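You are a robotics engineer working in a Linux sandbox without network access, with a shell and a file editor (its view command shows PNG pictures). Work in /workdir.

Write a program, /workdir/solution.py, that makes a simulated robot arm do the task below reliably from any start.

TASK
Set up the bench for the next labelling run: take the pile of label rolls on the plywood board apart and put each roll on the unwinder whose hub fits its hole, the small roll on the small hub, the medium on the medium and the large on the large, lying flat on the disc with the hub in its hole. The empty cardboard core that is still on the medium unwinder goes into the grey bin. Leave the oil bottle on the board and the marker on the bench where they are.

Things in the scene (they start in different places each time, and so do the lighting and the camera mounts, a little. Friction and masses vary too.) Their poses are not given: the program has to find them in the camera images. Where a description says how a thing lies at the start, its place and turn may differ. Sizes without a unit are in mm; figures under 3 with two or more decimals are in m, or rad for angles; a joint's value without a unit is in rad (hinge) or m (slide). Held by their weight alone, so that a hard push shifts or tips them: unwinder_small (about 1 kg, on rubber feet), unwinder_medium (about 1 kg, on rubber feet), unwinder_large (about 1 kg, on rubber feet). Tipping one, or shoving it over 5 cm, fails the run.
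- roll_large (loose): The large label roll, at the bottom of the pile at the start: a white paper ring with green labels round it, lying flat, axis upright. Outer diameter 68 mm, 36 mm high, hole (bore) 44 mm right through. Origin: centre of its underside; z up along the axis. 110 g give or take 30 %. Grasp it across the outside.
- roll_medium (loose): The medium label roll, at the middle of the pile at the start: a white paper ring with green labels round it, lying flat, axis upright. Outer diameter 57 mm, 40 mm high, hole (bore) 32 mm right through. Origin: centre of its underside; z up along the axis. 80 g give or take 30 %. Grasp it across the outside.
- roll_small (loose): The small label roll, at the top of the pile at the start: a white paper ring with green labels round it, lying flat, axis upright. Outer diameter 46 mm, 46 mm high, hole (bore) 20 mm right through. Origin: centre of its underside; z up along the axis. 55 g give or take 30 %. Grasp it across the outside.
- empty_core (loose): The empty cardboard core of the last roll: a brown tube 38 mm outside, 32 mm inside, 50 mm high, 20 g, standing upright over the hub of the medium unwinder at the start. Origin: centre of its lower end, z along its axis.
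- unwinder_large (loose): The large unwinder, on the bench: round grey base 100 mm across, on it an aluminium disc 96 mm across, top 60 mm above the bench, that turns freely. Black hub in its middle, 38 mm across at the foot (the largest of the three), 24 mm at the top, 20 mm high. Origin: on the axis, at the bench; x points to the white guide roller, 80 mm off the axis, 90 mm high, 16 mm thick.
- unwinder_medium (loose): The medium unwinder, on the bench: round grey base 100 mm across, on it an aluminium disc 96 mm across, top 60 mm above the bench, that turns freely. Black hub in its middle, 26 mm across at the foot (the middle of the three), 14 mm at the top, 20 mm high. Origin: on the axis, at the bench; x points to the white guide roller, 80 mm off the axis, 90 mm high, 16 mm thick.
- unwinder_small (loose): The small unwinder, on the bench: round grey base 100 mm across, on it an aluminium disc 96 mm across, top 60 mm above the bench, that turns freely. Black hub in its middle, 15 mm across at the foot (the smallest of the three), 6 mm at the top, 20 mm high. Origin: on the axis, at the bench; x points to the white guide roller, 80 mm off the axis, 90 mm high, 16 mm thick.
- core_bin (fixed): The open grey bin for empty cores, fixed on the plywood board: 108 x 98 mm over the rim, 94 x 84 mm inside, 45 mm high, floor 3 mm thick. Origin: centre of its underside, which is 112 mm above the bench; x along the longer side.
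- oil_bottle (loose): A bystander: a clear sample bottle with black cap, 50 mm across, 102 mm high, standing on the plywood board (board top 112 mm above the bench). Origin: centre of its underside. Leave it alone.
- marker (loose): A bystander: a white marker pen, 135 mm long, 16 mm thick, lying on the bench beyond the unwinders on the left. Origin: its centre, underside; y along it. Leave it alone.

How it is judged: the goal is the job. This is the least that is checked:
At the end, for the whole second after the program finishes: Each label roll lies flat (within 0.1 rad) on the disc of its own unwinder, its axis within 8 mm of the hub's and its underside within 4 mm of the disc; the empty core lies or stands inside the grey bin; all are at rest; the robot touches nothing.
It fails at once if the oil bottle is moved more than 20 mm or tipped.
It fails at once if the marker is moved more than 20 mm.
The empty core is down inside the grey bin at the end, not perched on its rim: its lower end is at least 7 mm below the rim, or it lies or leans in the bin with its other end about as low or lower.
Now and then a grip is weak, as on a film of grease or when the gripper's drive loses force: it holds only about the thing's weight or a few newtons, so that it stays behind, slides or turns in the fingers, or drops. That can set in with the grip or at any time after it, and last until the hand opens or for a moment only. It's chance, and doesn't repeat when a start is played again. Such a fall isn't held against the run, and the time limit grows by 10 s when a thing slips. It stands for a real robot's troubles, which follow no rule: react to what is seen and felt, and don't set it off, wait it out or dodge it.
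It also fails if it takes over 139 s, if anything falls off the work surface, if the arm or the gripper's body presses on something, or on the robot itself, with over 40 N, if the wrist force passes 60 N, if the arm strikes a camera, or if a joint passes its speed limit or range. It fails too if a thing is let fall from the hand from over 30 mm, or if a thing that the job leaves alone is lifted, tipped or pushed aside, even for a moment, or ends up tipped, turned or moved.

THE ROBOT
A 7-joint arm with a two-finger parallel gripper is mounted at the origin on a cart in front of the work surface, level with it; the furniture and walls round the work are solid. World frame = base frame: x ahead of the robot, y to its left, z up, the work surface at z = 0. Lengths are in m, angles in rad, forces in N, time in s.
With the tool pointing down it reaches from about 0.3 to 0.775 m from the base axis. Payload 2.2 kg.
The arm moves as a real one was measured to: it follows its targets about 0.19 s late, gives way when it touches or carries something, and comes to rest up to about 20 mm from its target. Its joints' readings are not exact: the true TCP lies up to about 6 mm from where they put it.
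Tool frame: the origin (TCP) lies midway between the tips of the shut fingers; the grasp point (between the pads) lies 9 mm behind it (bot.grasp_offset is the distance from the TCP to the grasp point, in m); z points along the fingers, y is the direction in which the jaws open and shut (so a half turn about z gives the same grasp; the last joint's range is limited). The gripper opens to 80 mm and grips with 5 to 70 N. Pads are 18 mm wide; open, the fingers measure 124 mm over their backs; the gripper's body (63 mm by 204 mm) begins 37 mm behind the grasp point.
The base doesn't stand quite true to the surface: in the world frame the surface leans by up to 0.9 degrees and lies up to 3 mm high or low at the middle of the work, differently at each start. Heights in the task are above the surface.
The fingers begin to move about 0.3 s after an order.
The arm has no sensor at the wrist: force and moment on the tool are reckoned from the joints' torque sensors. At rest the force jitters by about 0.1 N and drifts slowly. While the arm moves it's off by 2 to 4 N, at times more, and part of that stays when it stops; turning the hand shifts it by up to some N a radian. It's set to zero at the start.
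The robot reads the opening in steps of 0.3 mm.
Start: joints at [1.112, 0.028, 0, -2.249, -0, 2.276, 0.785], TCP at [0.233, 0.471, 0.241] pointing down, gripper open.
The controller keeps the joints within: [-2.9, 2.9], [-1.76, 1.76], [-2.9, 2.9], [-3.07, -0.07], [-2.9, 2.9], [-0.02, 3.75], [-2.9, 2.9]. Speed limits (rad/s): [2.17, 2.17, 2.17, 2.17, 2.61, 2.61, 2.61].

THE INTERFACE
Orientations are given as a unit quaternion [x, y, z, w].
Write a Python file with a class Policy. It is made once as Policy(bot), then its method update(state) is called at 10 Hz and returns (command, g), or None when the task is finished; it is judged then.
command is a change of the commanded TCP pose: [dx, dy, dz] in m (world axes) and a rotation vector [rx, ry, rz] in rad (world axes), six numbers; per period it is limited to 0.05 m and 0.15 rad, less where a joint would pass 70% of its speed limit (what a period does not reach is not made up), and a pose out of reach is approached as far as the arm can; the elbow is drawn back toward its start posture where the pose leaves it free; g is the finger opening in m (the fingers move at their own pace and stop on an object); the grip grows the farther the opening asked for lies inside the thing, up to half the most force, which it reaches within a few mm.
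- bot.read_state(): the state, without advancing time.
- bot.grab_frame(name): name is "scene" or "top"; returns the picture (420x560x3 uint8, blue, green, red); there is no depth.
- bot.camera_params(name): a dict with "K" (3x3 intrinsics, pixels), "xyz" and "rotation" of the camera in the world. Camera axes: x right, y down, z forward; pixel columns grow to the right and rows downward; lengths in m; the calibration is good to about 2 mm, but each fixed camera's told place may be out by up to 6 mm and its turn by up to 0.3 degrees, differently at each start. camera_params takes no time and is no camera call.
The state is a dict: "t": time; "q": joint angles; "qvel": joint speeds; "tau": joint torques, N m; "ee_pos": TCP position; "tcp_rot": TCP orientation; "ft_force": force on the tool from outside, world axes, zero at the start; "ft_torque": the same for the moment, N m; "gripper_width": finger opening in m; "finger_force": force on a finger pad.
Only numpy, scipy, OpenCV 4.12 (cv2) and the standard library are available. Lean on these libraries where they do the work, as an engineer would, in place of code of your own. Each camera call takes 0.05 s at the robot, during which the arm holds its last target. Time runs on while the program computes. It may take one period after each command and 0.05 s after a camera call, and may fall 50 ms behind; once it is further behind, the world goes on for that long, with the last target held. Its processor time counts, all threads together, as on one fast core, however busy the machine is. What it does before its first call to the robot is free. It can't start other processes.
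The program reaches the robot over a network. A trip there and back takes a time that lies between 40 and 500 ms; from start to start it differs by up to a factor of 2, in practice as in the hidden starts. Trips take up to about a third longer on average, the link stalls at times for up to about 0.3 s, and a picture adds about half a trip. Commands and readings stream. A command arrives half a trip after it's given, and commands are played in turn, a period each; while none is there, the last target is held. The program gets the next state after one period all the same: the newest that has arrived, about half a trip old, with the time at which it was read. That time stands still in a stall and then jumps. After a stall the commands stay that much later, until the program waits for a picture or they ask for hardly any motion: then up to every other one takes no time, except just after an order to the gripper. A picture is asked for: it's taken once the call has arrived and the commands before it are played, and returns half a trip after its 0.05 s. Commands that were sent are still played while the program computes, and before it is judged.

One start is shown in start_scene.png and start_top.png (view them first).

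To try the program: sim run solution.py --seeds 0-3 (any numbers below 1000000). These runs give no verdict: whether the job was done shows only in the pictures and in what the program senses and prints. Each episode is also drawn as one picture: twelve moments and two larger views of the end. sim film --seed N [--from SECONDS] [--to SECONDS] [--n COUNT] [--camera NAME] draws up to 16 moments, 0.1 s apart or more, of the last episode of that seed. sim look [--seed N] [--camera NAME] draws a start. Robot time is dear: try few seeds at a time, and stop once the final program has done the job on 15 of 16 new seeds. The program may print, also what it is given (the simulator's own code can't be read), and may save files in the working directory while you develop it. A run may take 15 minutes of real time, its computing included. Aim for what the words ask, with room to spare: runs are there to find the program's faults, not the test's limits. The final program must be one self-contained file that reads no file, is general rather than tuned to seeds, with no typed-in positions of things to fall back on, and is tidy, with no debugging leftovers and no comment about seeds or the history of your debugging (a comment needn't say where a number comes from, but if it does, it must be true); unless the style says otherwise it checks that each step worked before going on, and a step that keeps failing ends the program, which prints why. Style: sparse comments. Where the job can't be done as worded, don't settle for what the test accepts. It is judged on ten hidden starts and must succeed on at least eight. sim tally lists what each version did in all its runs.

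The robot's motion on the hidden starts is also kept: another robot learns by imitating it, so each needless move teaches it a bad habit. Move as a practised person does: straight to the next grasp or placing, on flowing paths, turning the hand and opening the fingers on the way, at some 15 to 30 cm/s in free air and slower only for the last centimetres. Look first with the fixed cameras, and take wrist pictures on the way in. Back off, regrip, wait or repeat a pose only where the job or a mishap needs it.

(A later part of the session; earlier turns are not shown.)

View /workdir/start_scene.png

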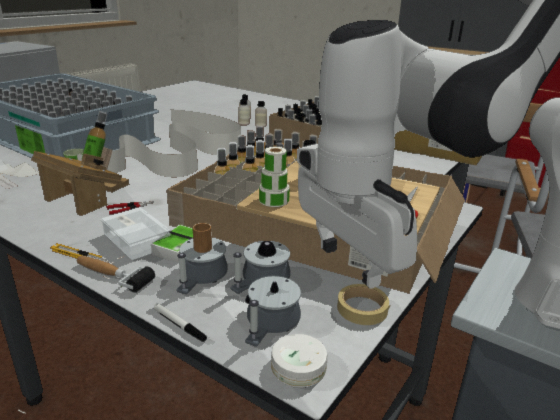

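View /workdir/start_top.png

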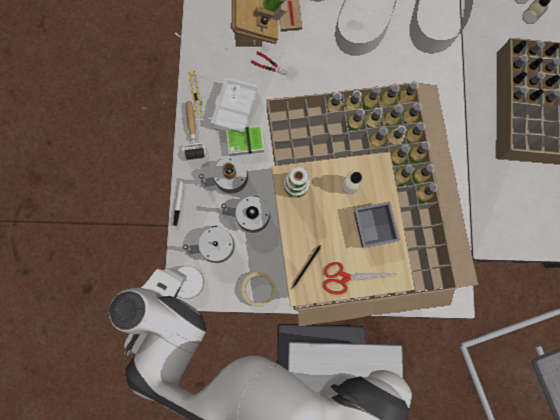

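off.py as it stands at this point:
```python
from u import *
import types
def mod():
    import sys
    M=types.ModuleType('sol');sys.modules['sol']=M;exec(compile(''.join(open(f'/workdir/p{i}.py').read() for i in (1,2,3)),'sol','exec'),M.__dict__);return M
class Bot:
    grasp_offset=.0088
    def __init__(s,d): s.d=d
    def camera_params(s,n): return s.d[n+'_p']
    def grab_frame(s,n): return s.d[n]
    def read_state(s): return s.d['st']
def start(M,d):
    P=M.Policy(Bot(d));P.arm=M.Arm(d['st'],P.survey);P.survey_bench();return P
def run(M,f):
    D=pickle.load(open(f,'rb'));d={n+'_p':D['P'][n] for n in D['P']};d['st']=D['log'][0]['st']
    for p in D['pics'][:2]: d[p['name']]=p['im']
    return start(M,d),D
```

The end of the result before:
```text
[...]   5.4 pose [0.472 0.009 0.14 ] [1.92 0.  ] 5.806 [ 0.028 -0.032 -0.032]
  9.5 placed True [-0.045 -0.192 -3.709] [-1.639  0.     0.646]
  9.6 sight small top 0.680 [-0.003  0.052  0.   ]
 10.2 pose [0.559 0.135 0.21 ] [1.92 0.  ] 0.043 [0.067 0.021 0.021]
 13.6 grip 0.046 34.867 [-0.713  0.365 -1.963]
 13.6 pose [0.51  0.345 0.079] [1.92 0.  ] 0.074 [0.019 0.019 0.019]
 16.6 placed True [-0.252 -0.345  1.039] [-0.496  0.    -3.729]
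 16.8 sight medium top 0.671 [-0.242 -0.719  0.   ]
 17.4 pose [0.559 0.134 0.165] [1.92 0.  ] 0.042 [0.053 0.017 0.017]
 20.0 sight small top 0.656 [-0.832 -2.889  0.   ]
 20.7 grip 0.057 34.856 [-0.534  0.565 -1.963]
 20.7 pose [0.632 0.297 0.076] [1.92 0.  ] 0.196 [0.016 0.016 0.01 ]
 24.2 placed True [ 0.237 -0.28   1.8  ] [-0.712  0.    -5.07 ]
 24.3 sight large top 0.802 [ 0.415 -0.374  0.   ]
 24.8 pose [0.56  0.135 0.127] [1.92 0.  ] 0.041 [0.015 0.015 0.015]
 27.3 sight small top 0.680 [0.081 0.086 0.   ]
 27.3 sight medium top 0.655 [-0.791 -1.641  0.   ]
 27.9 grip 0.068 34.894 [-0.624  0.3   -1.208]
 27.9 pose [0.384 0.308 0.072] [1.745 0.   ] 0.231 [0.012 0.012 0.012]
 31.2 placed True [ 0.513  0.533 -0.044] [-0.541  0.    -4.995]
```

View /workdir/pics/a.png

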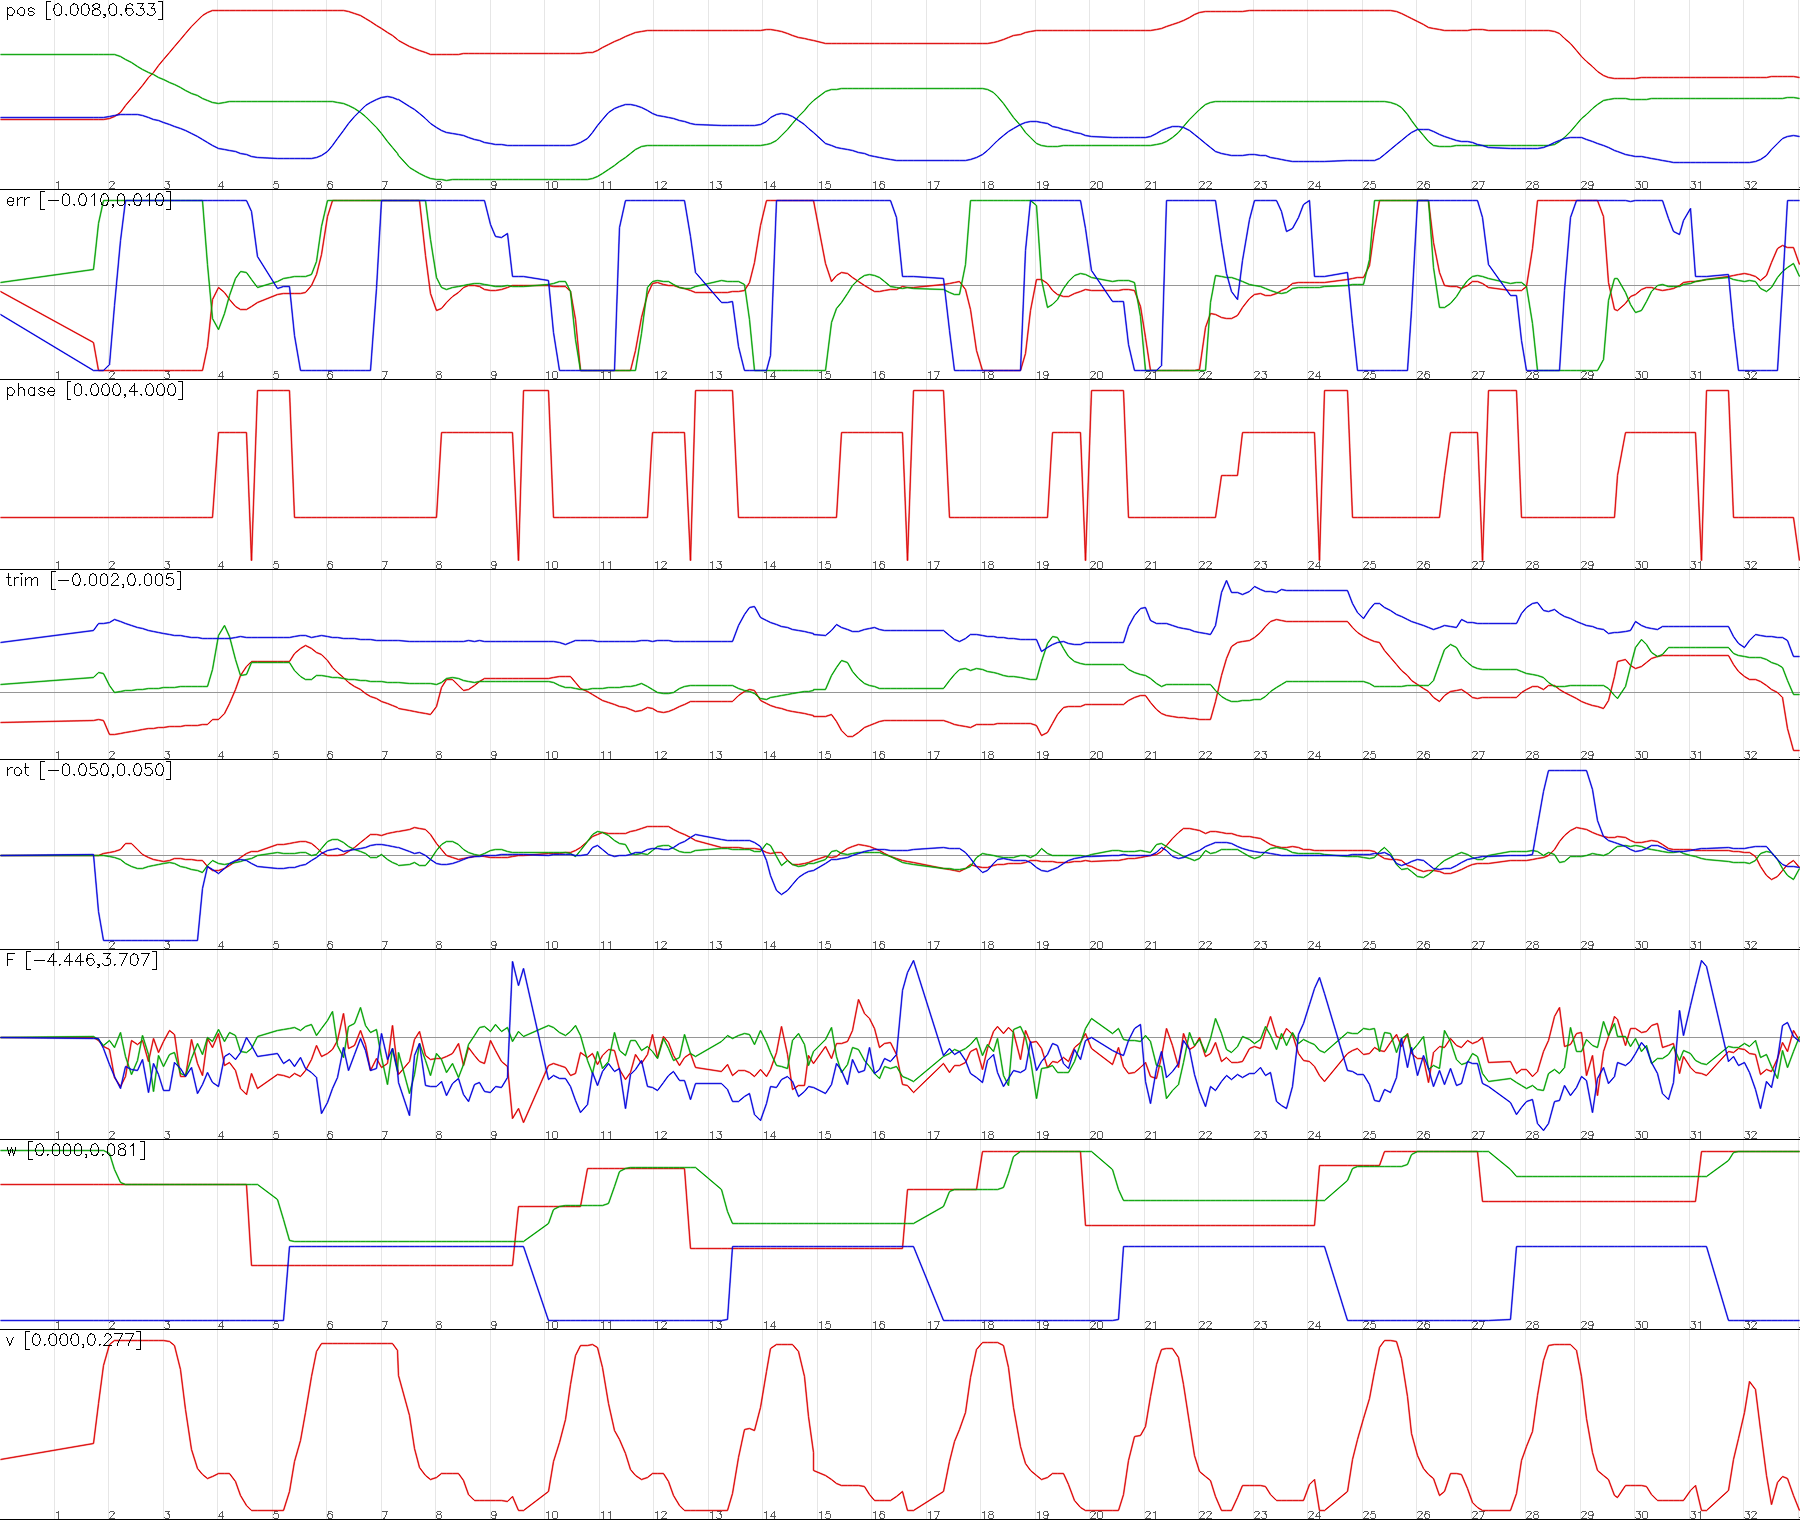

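```bash
cd /workdir; mkdir -p data/v2; cp data/r[3-6].pkl data/v2; cat > geo2.py <<'E'
from off import *
from scipy.optimize import least_squares
M=mod();UP=M.UP
def face(top,n):
    r,b,h=M.SIZES[n];return [(M.circle(top,r+.003),M.look(.55)),(M.circle(top,r),M.look(1,0)),(M.circle(top,b+.0025),M.look(.5,1)),(M.circle(top,b-.001),M.ANY)]
EP=[];crops=[]
for i in range(16):
    O=[]
    if i<7: P,D=run(M,f'data/r{i}.pkl');pics=D['pics']
    else:
        d=load(i);P=start(M,d);pics=[dict(name=n,im=d[n],st=d['st'],err=P.survey.errors) for n in('top','scene')]
    S=P.survey
    if i<7: S.errors=pics[-1]['err']
    PP=[M.Picture(p['name'],p['im'],S.camera(p['name'])) for p in pics]
    for k,(p,pc) in enumerate(zip(pics,PP)):
        st=p['st']
        if k>=2 and k>=len(pics)-2: continue
        if p['name']=='top':
            F=M.link_frames(st['q'])[5];a=F[:3]@[*M.CAP_CENTRE,1];uv,s=pc.match(M.cap_model(a,F[:3,:3]@M.CAP_AXIS),a,5);J=M.jacobian(st['q'],a)[:3]
            O.append(('cap',lambda e,g,S=S,a=a,F=F,J=J,uv=uv:(S.camera('top',e).project(a+F[:3,:3]@g[:3]+J@e[15:])-uv)/.2))
        elif k<2:
            a=st['ee_pos'];uv,s=pc.match(M.pads_model(a,R.from_quat(st['tcp_rot']),st['gripper_width'],pc.camera.position),a,5);J=M.jacobian(st['q'],a)[:3]
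            O.append(('pad',lambda e,g,S=S,a=a,J=J,uv=uv:(S.camera('scene',e).project(a+J@e[15:])-uv+g[3:5]*200)/.25))
    for n in('small','large'):
        h=P.hubs[n];a=S.point(h);uv,s=PP[1].match(M.hub_model(a,n),a,5)
        if s>.85:O.append(('hub',lambda e,g,S=S,h=h,uv=uv:(S.camera('scene',e).project(S.point(h,e))-uv)/.3))
    if i<7:
        L=D['log'];gr=[k for k in range(1,len(L)) if L[k]['held'] and not L[k-1]['held']]
        for j,n in((1,'small'),(2,'medium')):
            rel=pics[4+4*j]['st'];g0=L[gr[j]]['st'];H=M.SIZES[n][2]
            a=S.point(P.hubs[n])+H*UP;uv,s=PP[7+4*j].match(face(a,n),a,4);sp=M.Spot(uv,.06+H);uv2,s2=PP[7+4*j].match(M.standing_model(a,n),a,4)
            a=S.point(sp);uv3,s3=PP[6+4*j].match(face(a,n),a,4)
            crops+=[up(crop(pics[7+4*j]['im'],uv,25),5),up(crop(pics[6+4*j]['im'],uv3+[0,8],25),5),up(crop(pics[5+4*j]['im'],uv3+[0,8],25),5)]
            print(i,n,round(s,2),uv2-uv,round(s3,2),uv3-PP[6+4*j].camera.project(a))
            a=S.point(P.things[n].top);uv0,s0=PP[4*j].match(face(a,n),a,4);sp0=M.Spot(uv0,P.things[n].top.height)
            def f(e,g,S=S,sp=sp,sp0=sp0,rel=rel,g0=g0,J=M.jacobian(rel['q'],rel['ee_pos'])[:3],J0=M.jacobian(g0['q'],g0['ee_pos'])[:3],r=R.from_quat(rel['tcp_rot']).as_matrix(),r0=R.from_quat(g0['tcp_rot']).as_matrix()):
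                u=(S.point(sp,e)-.02*UP-rel['ee_pos']-J@e[15:])@r;w=(S.point(sp0,e)-.02*UP-g0['ee_pos']-J0@e[15:])@r0
                return np.array([u[1],u[0]-w[0]])/.0007
            if s>.7 and s0>.7:O.append(('rel',f))
    EP.append(O)
sig=np.r_[([0.003]*3+[0.0025]*3)*2,.002,.008,.008,[.002]*7]
def res(O,x): return np.concatenate([f(x[5:]*sig,x[:5]*.001) for _,f in O])
A=[];b=[];K=[]
for i,O in enumerate(EP):
    r=res(O,np.zeros(27));J=np.array([(res(O,np.eye(27)[k]*.01)-r)/.01 for k in range(27)]).T
    a=np.zeros((len(r),5+22*16));a[:,:5]=J[:,:5];a[:,5+22*i:27+22*i]=J[:,5:];A.append(a);b.append(-r);K+=[k for k,_ in O]
A=np.vstack(A);b=np.concatenate(b);K=np.array(K)
C=np.linalg.inv(A.T@A+np.diag(np.r_[0,0,0,.2,.2,np.ones(22*16)]));x=C@A.T@b
print(M.CAP_CENTRE+x[:3]*.001,x[3:5]*.2,np.sqrt(np.diag(C)[:5]));X=x[5:].reshape(16,22);print(X.mean(0).round(2),X[:7].std(0).round(2),sep='\n')
e=(A@x-b).reshape(-1,2)
for k in set(K):print(k,(K==k).sum(),e[K==k].mean(0),e[K==k].std(0))
cv2.imwrite('pics/a.png',grid(crops,6))
E
python3 geo2.py
```

View /workdir/pics/a.png

```text
0 small 0.8 [ 0.1238 -0.0934] 0.85 [-0.0874  0.3272]
0 medium 0.86 [ 0.0777 -0.0633] 0.82 [-0.5309  0.6176]
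1 small 0.78 [-0.1498  0.2197] 0.86 [-0.4499  0.802 ]
1 medium 0.82 [-0.0224  0.0337] 0.89 [-0.3677  0.8551]
2 small 0.77 [ 0.1032 -0.1452] 0.84 [-0.3188  0.7119]
2 medium 0.81 [ 0.059  -0.0371] 0.82 [-0.2131  0.4444]
3 small 0.8 [-0.0355 -0.139 ] 0.83 [-0.5386  0.6376]
3 medium 0.82 [-0.0401 -0.1372] 0.8 [-0.4001  0.4142]
4 small 0.82 [-0.0112  0.0089] 0.87 [-0.4964  0.2736]
4 medium 0.82 [ 0.0373 -0.0466] 0.84 [-0.4224  0.6773]
5 small 0.84 [-0.117 -0.136] 0.71 [-0.5191  0.6732]
5 medium 0.89 [-0.0628 -0.0244] 0.84 [-0.5602  0.6184]
6 small 0.77 [-0.0629 -0.0825] 0.84 [-0.4534  0.7472]
6 medium 0.81 [-0.0665  0.0236] 0.82 [-0.4795  0.3296]
[0.0908 0.0719 0.0027] [0.6891 1.4071] [0.4283 1.2418 0.3435 1.2284 1.4833]
[ 0.09  0.12  0.75 -0.03 -0.05  0.04  0.41  0.31  0.19  0.16  0.02  0.34 -0.09 -0.06  0.47 -0.05  0.38 -0.01 -0.89  0.14 -0.47 -0.  ]
[0.67 0.4  0.95 0.78 0.52 0.68 0.73 0.52 0.79 0.43 0.42 0.42 0.47 0.68 0.42 0.33 0.19 0.28 0.32 0.26 0.33 0.  ]
hub 31 [-0.0075  0.0847] [0.4247 0.3308]
pad 16 [-0.0538 -0.1099] [0.1748 0.0832]
cap 72 [0.0076 0.0393] [0.4619 0.4274]
rel 14 [-0.1817 -0.9096] [0.4457 0.836 ]
```

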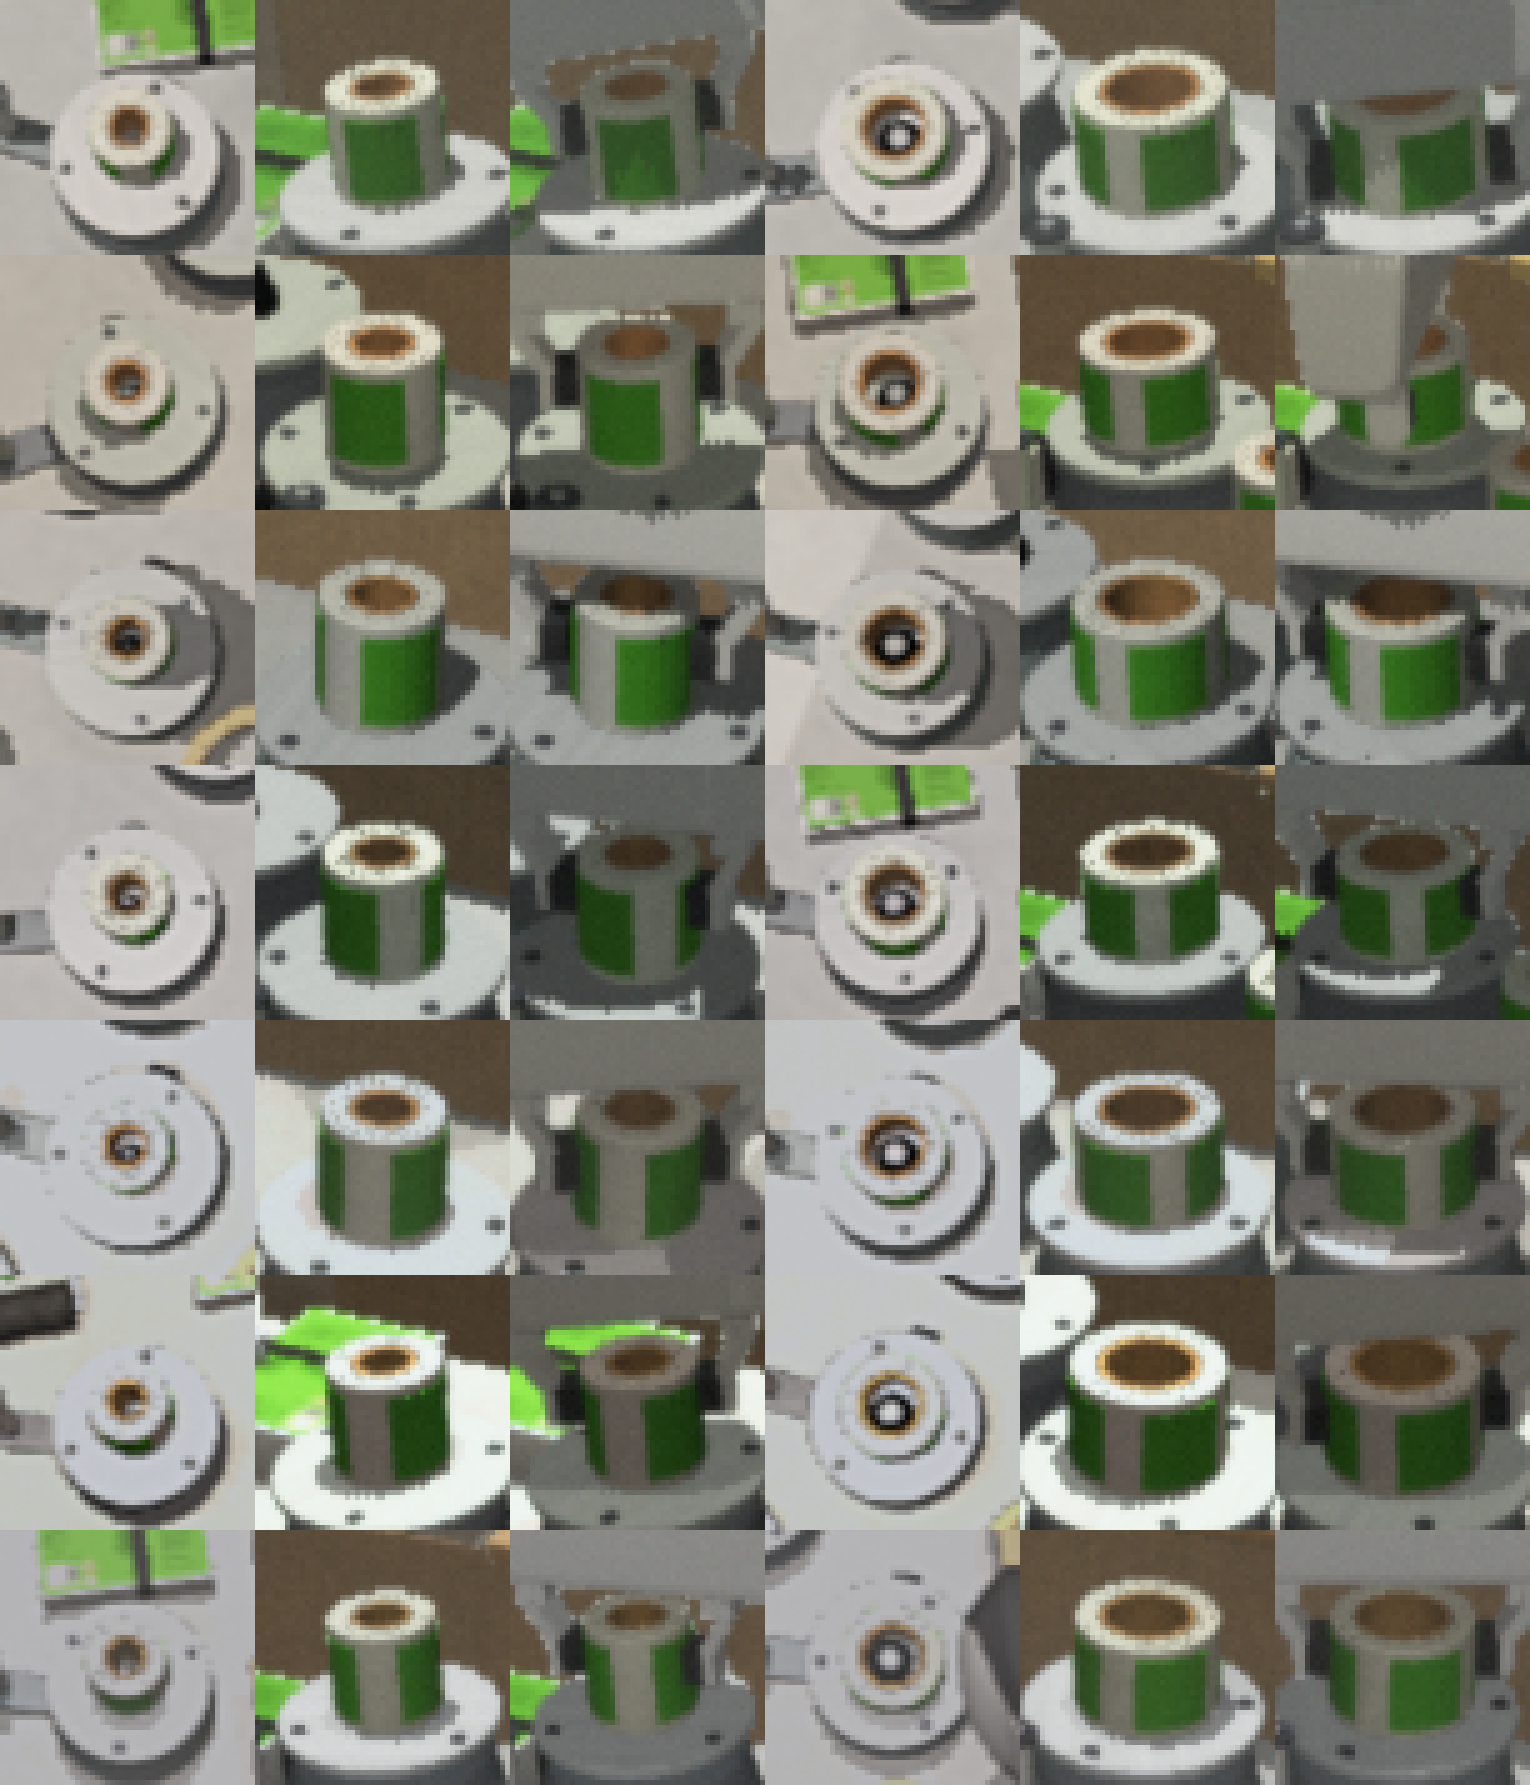

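```bash
cd /workdir; python3 - <<'E'
s=open('geo2.py').read()
s=s.replace("            print(i,n,round(s,2)","            O.append(('rollS',lambda e,g,S=S,h=sp,uv=uv3:(S.camera('scene',e).project(S.point(h,e))-uv)/.2))\n            (i,n,round(s,2)")
s=s.replace("            def f(e,g,S=S,sp=sp","""            a=S.point(sp0);k=2 if j==1 else 9;uv4,s4=PP[k].match(face(a,n),a,4)
            if s4>.75 and s0>.7:O.append(('pileS',lambda e,g,S=S,h=sp0,uv=uv4:(S.camera('scene',e).project(S.point(h,e))-uv)/.2))
            def f(e,g,S=S,sp=sp""")
s=s.replace("O.append(('hub',lambda e,g,S=S,h=h,uv=uv:(S.camera('scene',e).project(S.point(h,e))-uv)/.3))","O.append(('hub'+n,lambda e,g,S=S,h=h,uv=uv,k=13+2*(n=='large'):(S.camera('scene',e).project(S.point(h,e))-uv+G[k:k+2]*.3)/.2))")
s=s[:s.index("def res(O,x)")]+'''
G=np.zeros(17);NG=17
def lens(c): return (G[5:9] if c.position[2]>1 else G[9:13])*[.003,.01,1,1]
def project(c,P):
    f,k,u,v=lens(c);x=(P-c.position)@c.rotation;x=x[:2]/x[2];return x*(1+f+k*(x@x))*c.matrix[0,0]+c.matrix[:2,2]+[u,v]
def at_height(c,p,z):
    f,k,u,v=lens(c);x=(p-c.matrix[:2,2]-[u,v])/c.matrix[0,0];x=x/(1+f+k*(x@x));ray=c.rotation@[*x,1];return c.position+ray*(z-c.position[2])/ray[2]
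M.Camera.project=project;M.Camera.at_height=at_height
def res(O,x):
    G[:]=x[:NG];return np.concatenate([f(x[NG:]*sig,x[:5]*.001) for _,f in O])
A=[];b=[];K=[]
for i,O in enumerate(EP):
    n=NG+22;r=res(O,np.zeros(n));J=np.array([(res(O,np.eye(n)[k]*.01)-r)/.01 for k in range(n)]).T
    a=np.zeros((len(r),NG+7+22*16));a[:,:NG]=J[:,:NG];a[:,NG:NG+7]=J[:,-7:];a[:,NG+7+22*i:n+7+22*i]=J[:,NG:];A.append(a);b.append(-r);K+=[k for k,_ in O]
A=np.vstack(A);b=np.concatenate(b);K=np.array(K)
np.set_printoptions(precision=2)
for name,l,h,j in(('none',1e6,1e6,1e6),('lens',.3,1e6,1e6),('hub',1e6,.3,1e6),('joint',1e6,1e6,.5),('lens+hub',.3,.3,1e6),('hub+joint',1e6,.3,.5),('all',.3,.3,.5)):
    pr=np.r_[.01,.01,.01,.2,.2,[l]*8,[h]*4,[j]*7,np.ones(22*16)];C=np.linalg.inv(A.T@A+np.diag(pr));x=C@A.T@b;e=(A@x-b).reshape(-1,2)
    print(name,'chi2',(e**2).sum()+x@(pr*x),len(b),'cap',M.CAP_CENTRE*1000+x[:3],'pad',x[3:5]*.2,'lens',x[5:13],'hub',x[13:17]*.3,'j',x[17:24]*2)
    print('   ',x[24:].reshape(16,22).mean(0));print('   ',*[(str(k),e[K==k].mean(0),e[K==k].std(0)) for k in sorted(set(K))])
'''
open('geo3.py','w').write(s)
E
python3 geo3.py | sed 's/array//g'
```

```text
none chi2 292.11011972985546 306 cap [90.85 71.73  2.75] pad [0.8  1.38] lens [-0. -0. -0.  0. -0. -0.  0. -0.] hub [ 0. -0.  0. -0.] j [-0.  0.  0. -0.  0. -0. -0.]
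    [ 0.07  0.21  0.74 -0.12 -0.06  0.07  0.32  0.48  0.36  0.25 -0.04  0.17 -0.21 -0.15  0.55 -0.01  0.37  0.04 -0.85  0.14 -0.45 -0.  ]
    ('cap', ([0.  , 0.04]), ([0.46, 0.43])) ('hublarge', ([-0.25,  0.32]), ([0.42, 0.54])) ('hubsmall', ([-0.23,  0.75]), ([0.68, 0.73])) ('pad', ([-0.06, -0.11]), ([0.19, 0.1 ])) ('pileS', ([ 0.14, -0.15]), ([0.47, 0.34])) ('rel', ([-0.2 , -0.81]), ([0.51, 0.9 ])) ('rollS', ([ 0.48, -0.97]), ([0.56, 0.76]))
lens chi2 220.85490042977136 306 cap [90.16 78.26  2.93] pad [1.   1.11] lens [-3.26 -1.2  -0.29  0.69 -2.93 -1.2   0.9   0.42] hub [ 0. -0.  0. -0.] j [ 0.  0.  0. -0.  0. -0.  0.]
    [ 0.21  0.1   0.12 -0.1  -0.03  0.23  0.43  0.11  0.3   0.08 -0.07 -0.05  0.13 -0.11  0.27  0.14  0.11  0.26 -0.45  0.09 -0.2   0.  ]
    ('cap', ([0.02, 0.03]), ([0.41, 0.42])) ('hublarge', ([-0.23,  0.19]), ([0.43, 0.46])) ('hubsmall', ([-0.16,  0.6 ]), ([0.69, 0.6 ])) ('pad', ([-0.08, -0.09]), ([0.2 , 0.09])) ('pileS', ([ 0.04, -0.  ]), ([0.48, 0.45])) ('rel', ([-0.08, -0.12]), ([0.95, 0.66])) ('rollS', ([ 0.48, -0.79]), ([0.55, 0.63]))
hub chi2 236.72642909219513 306 cap [91.03 71.08  2.69] pad [0.88 1.06] lens [-0. -0.  0.  0. -0. -0.  0.  0.] hub [ 0.23 -0.58  0.25 -0.55] j [-0.  0.  0. -0.  0. -0. -0.]
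    [ 0.1   0.13  0.64 -0.01 -0.06  0.11  0.35  0.37  0.32  0.03 -0.12  0.17 -0.25 -0.17  0.47 -0.    0.32  0.01 -0.87  0.14 -0.48 -0.  ]
    ('cap', ([0.01, 0.04]), ([0.47, 0.43])) ('hublarge', ([-0.01,  0.02]), ([0.38, 0.22])) ('hubsmall', ([-0.01,  0.03]), ([0.61, 0.27])) ('pad', ([-0.07, -0.08]), ([0.19, 0.09])) ('pileS', ([ 0.17, -0.05]), ([0.42, 0.14])) ('rel', ([-0.21, -0.88]), ([0.5, 0.9])) ('rollS', ([-0.03,  0.03]), ([0.47, 0.4 ]))
joint chi2 234.80429302080478 306 cap [89.26 72.29  1.85] pad [0.36 0.64] lens [-0. -0. -0. -0. -0. -0.  0. -0.] hub [ 0. -0.  0. -0.] j [-0.28  1.66 -0.08 -2.7   5.09 -7.84  0.  ]
    [ 0.04  0.06  0.38 -0.29  0.14  0.08  0.1   0.24  0.25  0.12 -0.01 -0.   -0.19 -0.12  0.41 -0.    0.03 -0.   -0.04  0.08 -0.12  0.  ]
    ('cap', ([-0.,  0.]), ([0.43, 0.43])) ('hublarge', ([-0.31,  0.3 ]), ([0.39, 0.57])) ('hubsmall', ([-0.19,  0.78]), ([0.65, 0.76])) ('pad', ([-0.03, -0.05]), ([0.22, 0.1 ])) ('pileS', ([ 0.02, -0.22]), ([0.48, 0.35])) ('rel', ([ 0.13, -0.47]), ([0.42, 0.71])) ('rollS', ([ 0.58, -1.02]), ([0.58, 0.8 ]))
lens+hub chi2 185.663912064873 306 cap [90.4  77.    2.88] pad [1.02 0.91] lens [-2.81 -1.38 -0.01  0.64 -2.45 -0.5   0.84  0.8 ] hub [ 0.19 -0.49  0.22 -0.43] j [ 0.  0.  0. -0.  0. -0.  0.]
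    [ 0.22 -0.02  0.11 -0.12 -0.02  0.21  0.37  0.15  0.18  0.03 -0.06 -0.03  0.13 -0.1   0.28  0.12  0.11  0.2  -0.5   0.1  -0.25  0.  ]
    ('cap', ([0.02, 0.03]), ([0.41, 0.42])) ('hublarge', ([-0.01,  0.02]), ([0.43, 0.26])) ('hubsmall', ([-0.01,  0.02]), ([0.61, 0.29])) ('pad', ([-0.08, -0.07]), ([0.19, 0.08])) ('pileS', ([0.11, 0.08]), ([0.44, 0.28])) ('rel', ([-0.08, -0.3 ]), ([0.83, 0.69])) ('rollS', ([ 0.04, -0.02]), ([0.48, 0.42]))
hub+joint chi2 176.26988945072677 306 cap [89.43 71.42  1.76] pad [0.43 0.36] lens [-0. -0. -0. -0. -0. -0.  0.  0.] hub [ 0.23 -0.6   0.28 -0.55] j [-0.17  1.28 -0.36 -2.8   5.1  -8.41  0.  ]
    [ 0.06 -0.03  0.26 -0.18  0.12  0.12  0.13  0.11  0.23 -0.11 -0.08 -0.   -0.21 -0.15  0.33 -0.    0.02 -0.01 -0.04  0.08 -0.13  0.  ]
    ('cap', ([ 0., -0.]), ([0.43, 0.42])) ('hublarge', ([-0.01,  0.02]), ([0.36, 0.22])) ('hubsmall', ([-0.01,  0.03]), ([0.57, 0.26])) ('pad', ([-0.03, -0.03]), ([0.2, 0.1])) ('pileS', ([ 0.03, -0.11]), ([0.42, 0.15])) ('rel', ([ 0.14, -0.53]), ([0.41, 0.69])) ('rollS', ([ 0.04, -0.01]), ([0.48, 0.43]))
all chi2 158.96637203640955 306 cap [89.64 75.12  2.41] pad [0.56 0.38] lens [-1.91 -0.55 -0.36  0.04 -1.65 -0.42  0.25  0.79] hub [ 0.2  -0.53  0.24 -0.47] j [ 0.1   0.52  0.71 -2.76  3.58 -5.54  0.  ]
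    [ 0.21  0.04  0.04 -0.05 -0.04  0.19  0.18  0.1   0.07 -0.01 -0.01 -0.02  0.05 -0.1   0.24  0.    0.01  0.01 -0.04  0.06 -0.09  0.  ]
    ('cap', ([ 0.01, -0.  ]), ([0.42, 0.4 ])) ('hublarge', ([-0.01,  0.02]), ([0.39, 0.24])) ('hubsmall', ([-0.01,  0.02]), ([0.58, 0.27])) ('pad', ([-0.04, -0.03]), ([0.19, 0.09])) ('pileS', ([-0.01, -0.  ]), ([0.43, 0.2 ])) ('rel', ([ 0.09, -0.27]), ([0.54, 0.61])) ('rollS', ([ 0.07, -0.02]), ([0.49, 0.42]))
```

```bash
cd /workdir; python3 - <<'E'
from off import *
M=mod();UP=M.UP;C=M.circle;lk=M.look
np.set_printoptions(precision=2)
for foot in (0,.004,.008):
    o=[]
    for i in range(7,16):
        d=load(i);P=start(M,d)
        for n in('small','large'):
            a=P.survey.point(P.hubs[n]);m=M.hub_model(a,n);m[1]=(np.vstack([m[1][0],C(a+foot*UP,M.HUB_RADII[n][0])]),M.BLACK)
            for c in('top','scene'):
                pc=P.picture(c);uv,s=pc.match(m,a,4);o.append([*(uv-pc.camera.project(a)),s])
    print(foot,np.median(np.reshape(o,(-1,6)),0))
V={'full':lambda t,r,b:[(C(t,r+.003),lk(.55)),(C(t,r),lk(1,0)),(C(t,b+.0025),lk(.5,1)),(C(t,b-.001),M.ANY)],
'tint':lambda t,r,b:[(C(t,r-.001),lk(tint=0,green=0)),(C(t,b+.0028),lk(tint=1,green=0)),(C(t,b-.001),M.ANY)],
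'mix':lambda t,r,b:[(C(t,r-.001),lk(.85,0,0)),(C(t,b+.0028),lk(.5,1,0)),(C(t,b-.001),M.ANY)]}
RS={}
for i in range(7):
    P,D=run(M,f'data/r{i}.pkl');S=P.survey;S.errors=D['pics'][-1]['err'];PP=[M.Picture(p['name'],p['im'],S.camera(p['name'])) for p in D['pics']]
    for j,n in enumerate(('small','medium','large'),1):
        r,b,h=M.SIZES[n];hub=S.point(P.hubs[n])+h*UP;pl=S.point(P.things[n].top)
        for nm,k,a in(('pileTop',4*j,pl),('pileScene',4*j+1,pl),('graspScene',4*j+2,pl),('relScene',4*j+5,hub),('after'+PP[4*j+6].name,4*j+6,hub),('after'+PP[4*j+7].name,4*j+7,hub),('NEGhubT',4*j+3,hub),('NEGhubS',4*j+2,hub),('NEGgoneT',4*j+4,pl),('NEGgoneS',4*j+5,pl)):
            for v in V: RS.setdefault((v,nm),[]).append(PP[k].match(V[v](a,r,b),a,4,1.)[1])
for k in sorted(RS):print(k,np.sort(RS[k]))
E
```

```text
0 [-0.    0.01  0.96 -0.08 -0.07  0.97]
0.004 [ 0.05  0.1   0.95 -0.08  0.05  0.97]
0.008 [ 0.11  0.24  0.94 -0.09  0.2   0.96]
('full', 'NEGgoneS') [0.   0.   0.   0.01 0.01 0.01 0.02 0.02 0.02 0.03 0.03 0.04 0.06 0.06 0.06 0.08 0.09 0.1  0.13 0.15 0.18]
('full', 'NEGgoneT') [0.   0.   0.01 0.01 0.02 0.03 0.05 0.3  0.31 0.32 0.32 0.32 0.32 0.33 0.33 0.34 0.34 0.34 0.34 0.35 0.35]
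('full', 'NEGhubS') [0.01 0.01 0.01 0.01 0.02 0.03 0.03 0.04 0.05 0.06 0.06 0.07 0.07 0.07 0.08 0.08 0.09 0.11 0.13 0.15 0.16]
('full', 'NEGhubT') [0.06 0.06 0.07 0.07 0.07 0.07 0.07 0.08 0.08 0.08 0.09 0.09 0.09 0.09 0.09 0.09 0.1  0.1  0.1  0.1  0.11]
('full', 'afterscene') [0.45 0.46 0.46 0.49 0.62 0.63 0.7  0.75 0.82 0.85 0.86 0.87 0.87 0.88 0.88 0.88 0.89 0.89 0.91 0.91 0.92]
('full', 'aftertop') [0.01 0.01 0.01 0.02 0.02 0.04 0.05 0.76 0.77 0.77 0.77 0.77 0.78 0.8  0.8  0.8  0.81 0.81 0.83 0.83 0.87]
('full', 'graspScene') [0.12 0.24 0.26 0.28 0.33 0.33 0.34 0.35 0.35 0.38 0.38 0.4  0.4  0.41 0.41 0.41 0.43 0.44 0.52 0.53 0.6 ]
('full', 'pileScene') [0.   0.01 0.01 0.01 0.02 0.04 0.19 0.3  0.45 0.66 0.66 0.7  0.73 0.77 0.78 0.79 0.8  0.85 0.85 0.88 0.88]
('full', 'pileTop') [0.79 0.79 0.79 0.8  0.8  0.82 0.83 0.84 0.85 0.85 0.85 0.85 0.86 0.86 0.86 0.86 0.87 0.88 0.88 0.89 0.89]
('full', 'relScene') [0.25 0.26 0.27 0.31 0.41 0.42 0.44 0.45 0.46 0.46 0.47 0.47 0.47 0.48 0.49 0.5  0.5  0.52 0.53 0.57 0.64]
('mix', 'NEGgoneS') [-0.    0.    0.    0.01  0.01  0.01  0.03  0.04  0.04  0.05  0.05  0.06  0.07  0.07  0.07  0.09  0.09  0.12  0.16  0.17  0.23]
('mix', 'NEGgoneT') [0.   0.   0.01 0.01 0.02 0.03 0.07 0.36 0.38 0.39 0.39 0.39 0.4  0.4  0.41 0.41 0.42 0.43 0.43 0.44 0.45]
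('mix', 'NEGhubS') [0.   0.01 0.02 0.03 0.03 0.05 0.05 0.07 0.07 0.07 0.09 0.09 0.09 0.09 0.1  0.11 0.11 0.13 0.14 0.21 0.22]
('mix', 'NEGhubT') [0.06 0.06 0.06 0.07 0.07 0.07 0.07 0.07 0.08 0.08 0.09 0.09 0.09 0.09 0.09 0.09 0.1  0.1  0.1  0.1  0.1 ]
('mix', 'afterscene') [0.58 0.59 0.6  0.64 0.74 0.74 0.77 0.82 0.85 0.85 0.85 0.85 0.86 0.88 0.88 0.89 0.9  0.9  0.9  0.91 0.94]
('mix', 'aftertop') [-0.01 -0.   -0.    0.    0.    0.01  0.01  0.77  0.78  0.79  0.8   0.81  0.82  0.82  0.84  0.84  0.84  0.84  0.84  0.87  0.89]
('mix', 'graspScene') [0.15 0.31 0.39 0.4  0.43 0.44 0.48 0.49 0.49 0.5  0.52 0.52 0.55 0.55 0.56 0.57 0.61 0.61 0.65 0.7  0.75]
('mix', 'pileScene') [-0.   -0.   -0.    0.    0.04  0.06  0.24  0.3   0.46  0.72  0.74  0.74  0.75  0.76  0.79  0.81  0.83  0.83  0.84  0.87  0.89]
('mix', 'pileTop') [0.79 0.82 0.82 0.84 0.84 0.85 0.85 0.85 0.85 0.86 0.87 0.87 0.88 0.88 0.89 0.89 0.9  0.9  0.9  0.91 0.93]
('mix', 'relScene') [0.33 0.36 0.36 0.41 0.52 0.53 0.55 0.55 0.6  0.6  0.62 0.62 0.63 0.64 0.65 0.66 0.66 0.67 0.71 0.73 0.75]
('tint', 'NEGgoneS') [0.   0.   0.   0.   0.   0.   0.   0.01 0.01 0.03 0.06 0.07 0.08 0.09 0.09 0.12 0.13 0.17 0.22 0.25 0.25]
('tint', 'NEGgoneT') [0.   0.   0.   0.01 0.02 0.03 0.09 0.35 0.37 0.37 0.38 0.38 0.38 0.38 0.38 0.39 0.39 0.4  0.41 0.41 0.43]
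('tint', 'NEGhubS') [-0.    0.01  0.02  0.03  0.04  0.04  0.05  0.06  0.07  0.09  0.09  0.1   0.1   0.11  0.12  0.12  0.12  0.14  0.14  0.24  0.26]
('tint', 'NEGhubT') [0.   0.   0.   0.   0.   0.   0.01 0.01 0.01 0.02 0.02 0.03 0.03 0.03 0.03 0.03 0.04 0.04 0.04 0.04 0.06]
('tint', 'afterscene') [0.7  0.78 0.79 0.81 0.86 0.87 0.87 0.89 0.91 0.92 0.92 0.92 0.93 0.93 0.93 0.94 0.95 0.95 0.98 0.98 0.98]
('tint', 'aftertop') [0.   0.   0.   0.   0.   0.   0.01 0.85 0.85 0.87 0.87 0.87 0.87 0.88 0.88 0.89 0.9  0.9  0.93 0.94 0.96]
('tint', 'graspScene') [0.18 0.42 0.47 0.54 0.54 0.55 0.61 0.64 0.65 0.67 0.69 0.72 0.72 0.81 0.82 0.82 0.83 0.85 0.92 0.92 0.94]
('tint', 'pileScene') [0.   0.   0.   0.01 0.02 0.07 0.34 0.44 0.58 0.73 0.78 0.79 0.83 0.84 0.84 0.84 0.87 0.91 0.92 0.92 0.92]
('tint', 'pileTop') [0.87 0.88 0.89 0.91 0.91 0.93 0.93 0.93 0.93 0.94 0.94 0.94 0.95 0.95 0.95 0.95 0.96 0.96 0.96 0.98 0.98]
('tint', 'relScene') [0.43 0.49 0.49 0.5  0.6  0.71 0.71 0.73 0.77 0.81 0.83 0.85 0.87 0.88 0.89 0.9  0.91 0.92 0.93 0.94 0.95]
```

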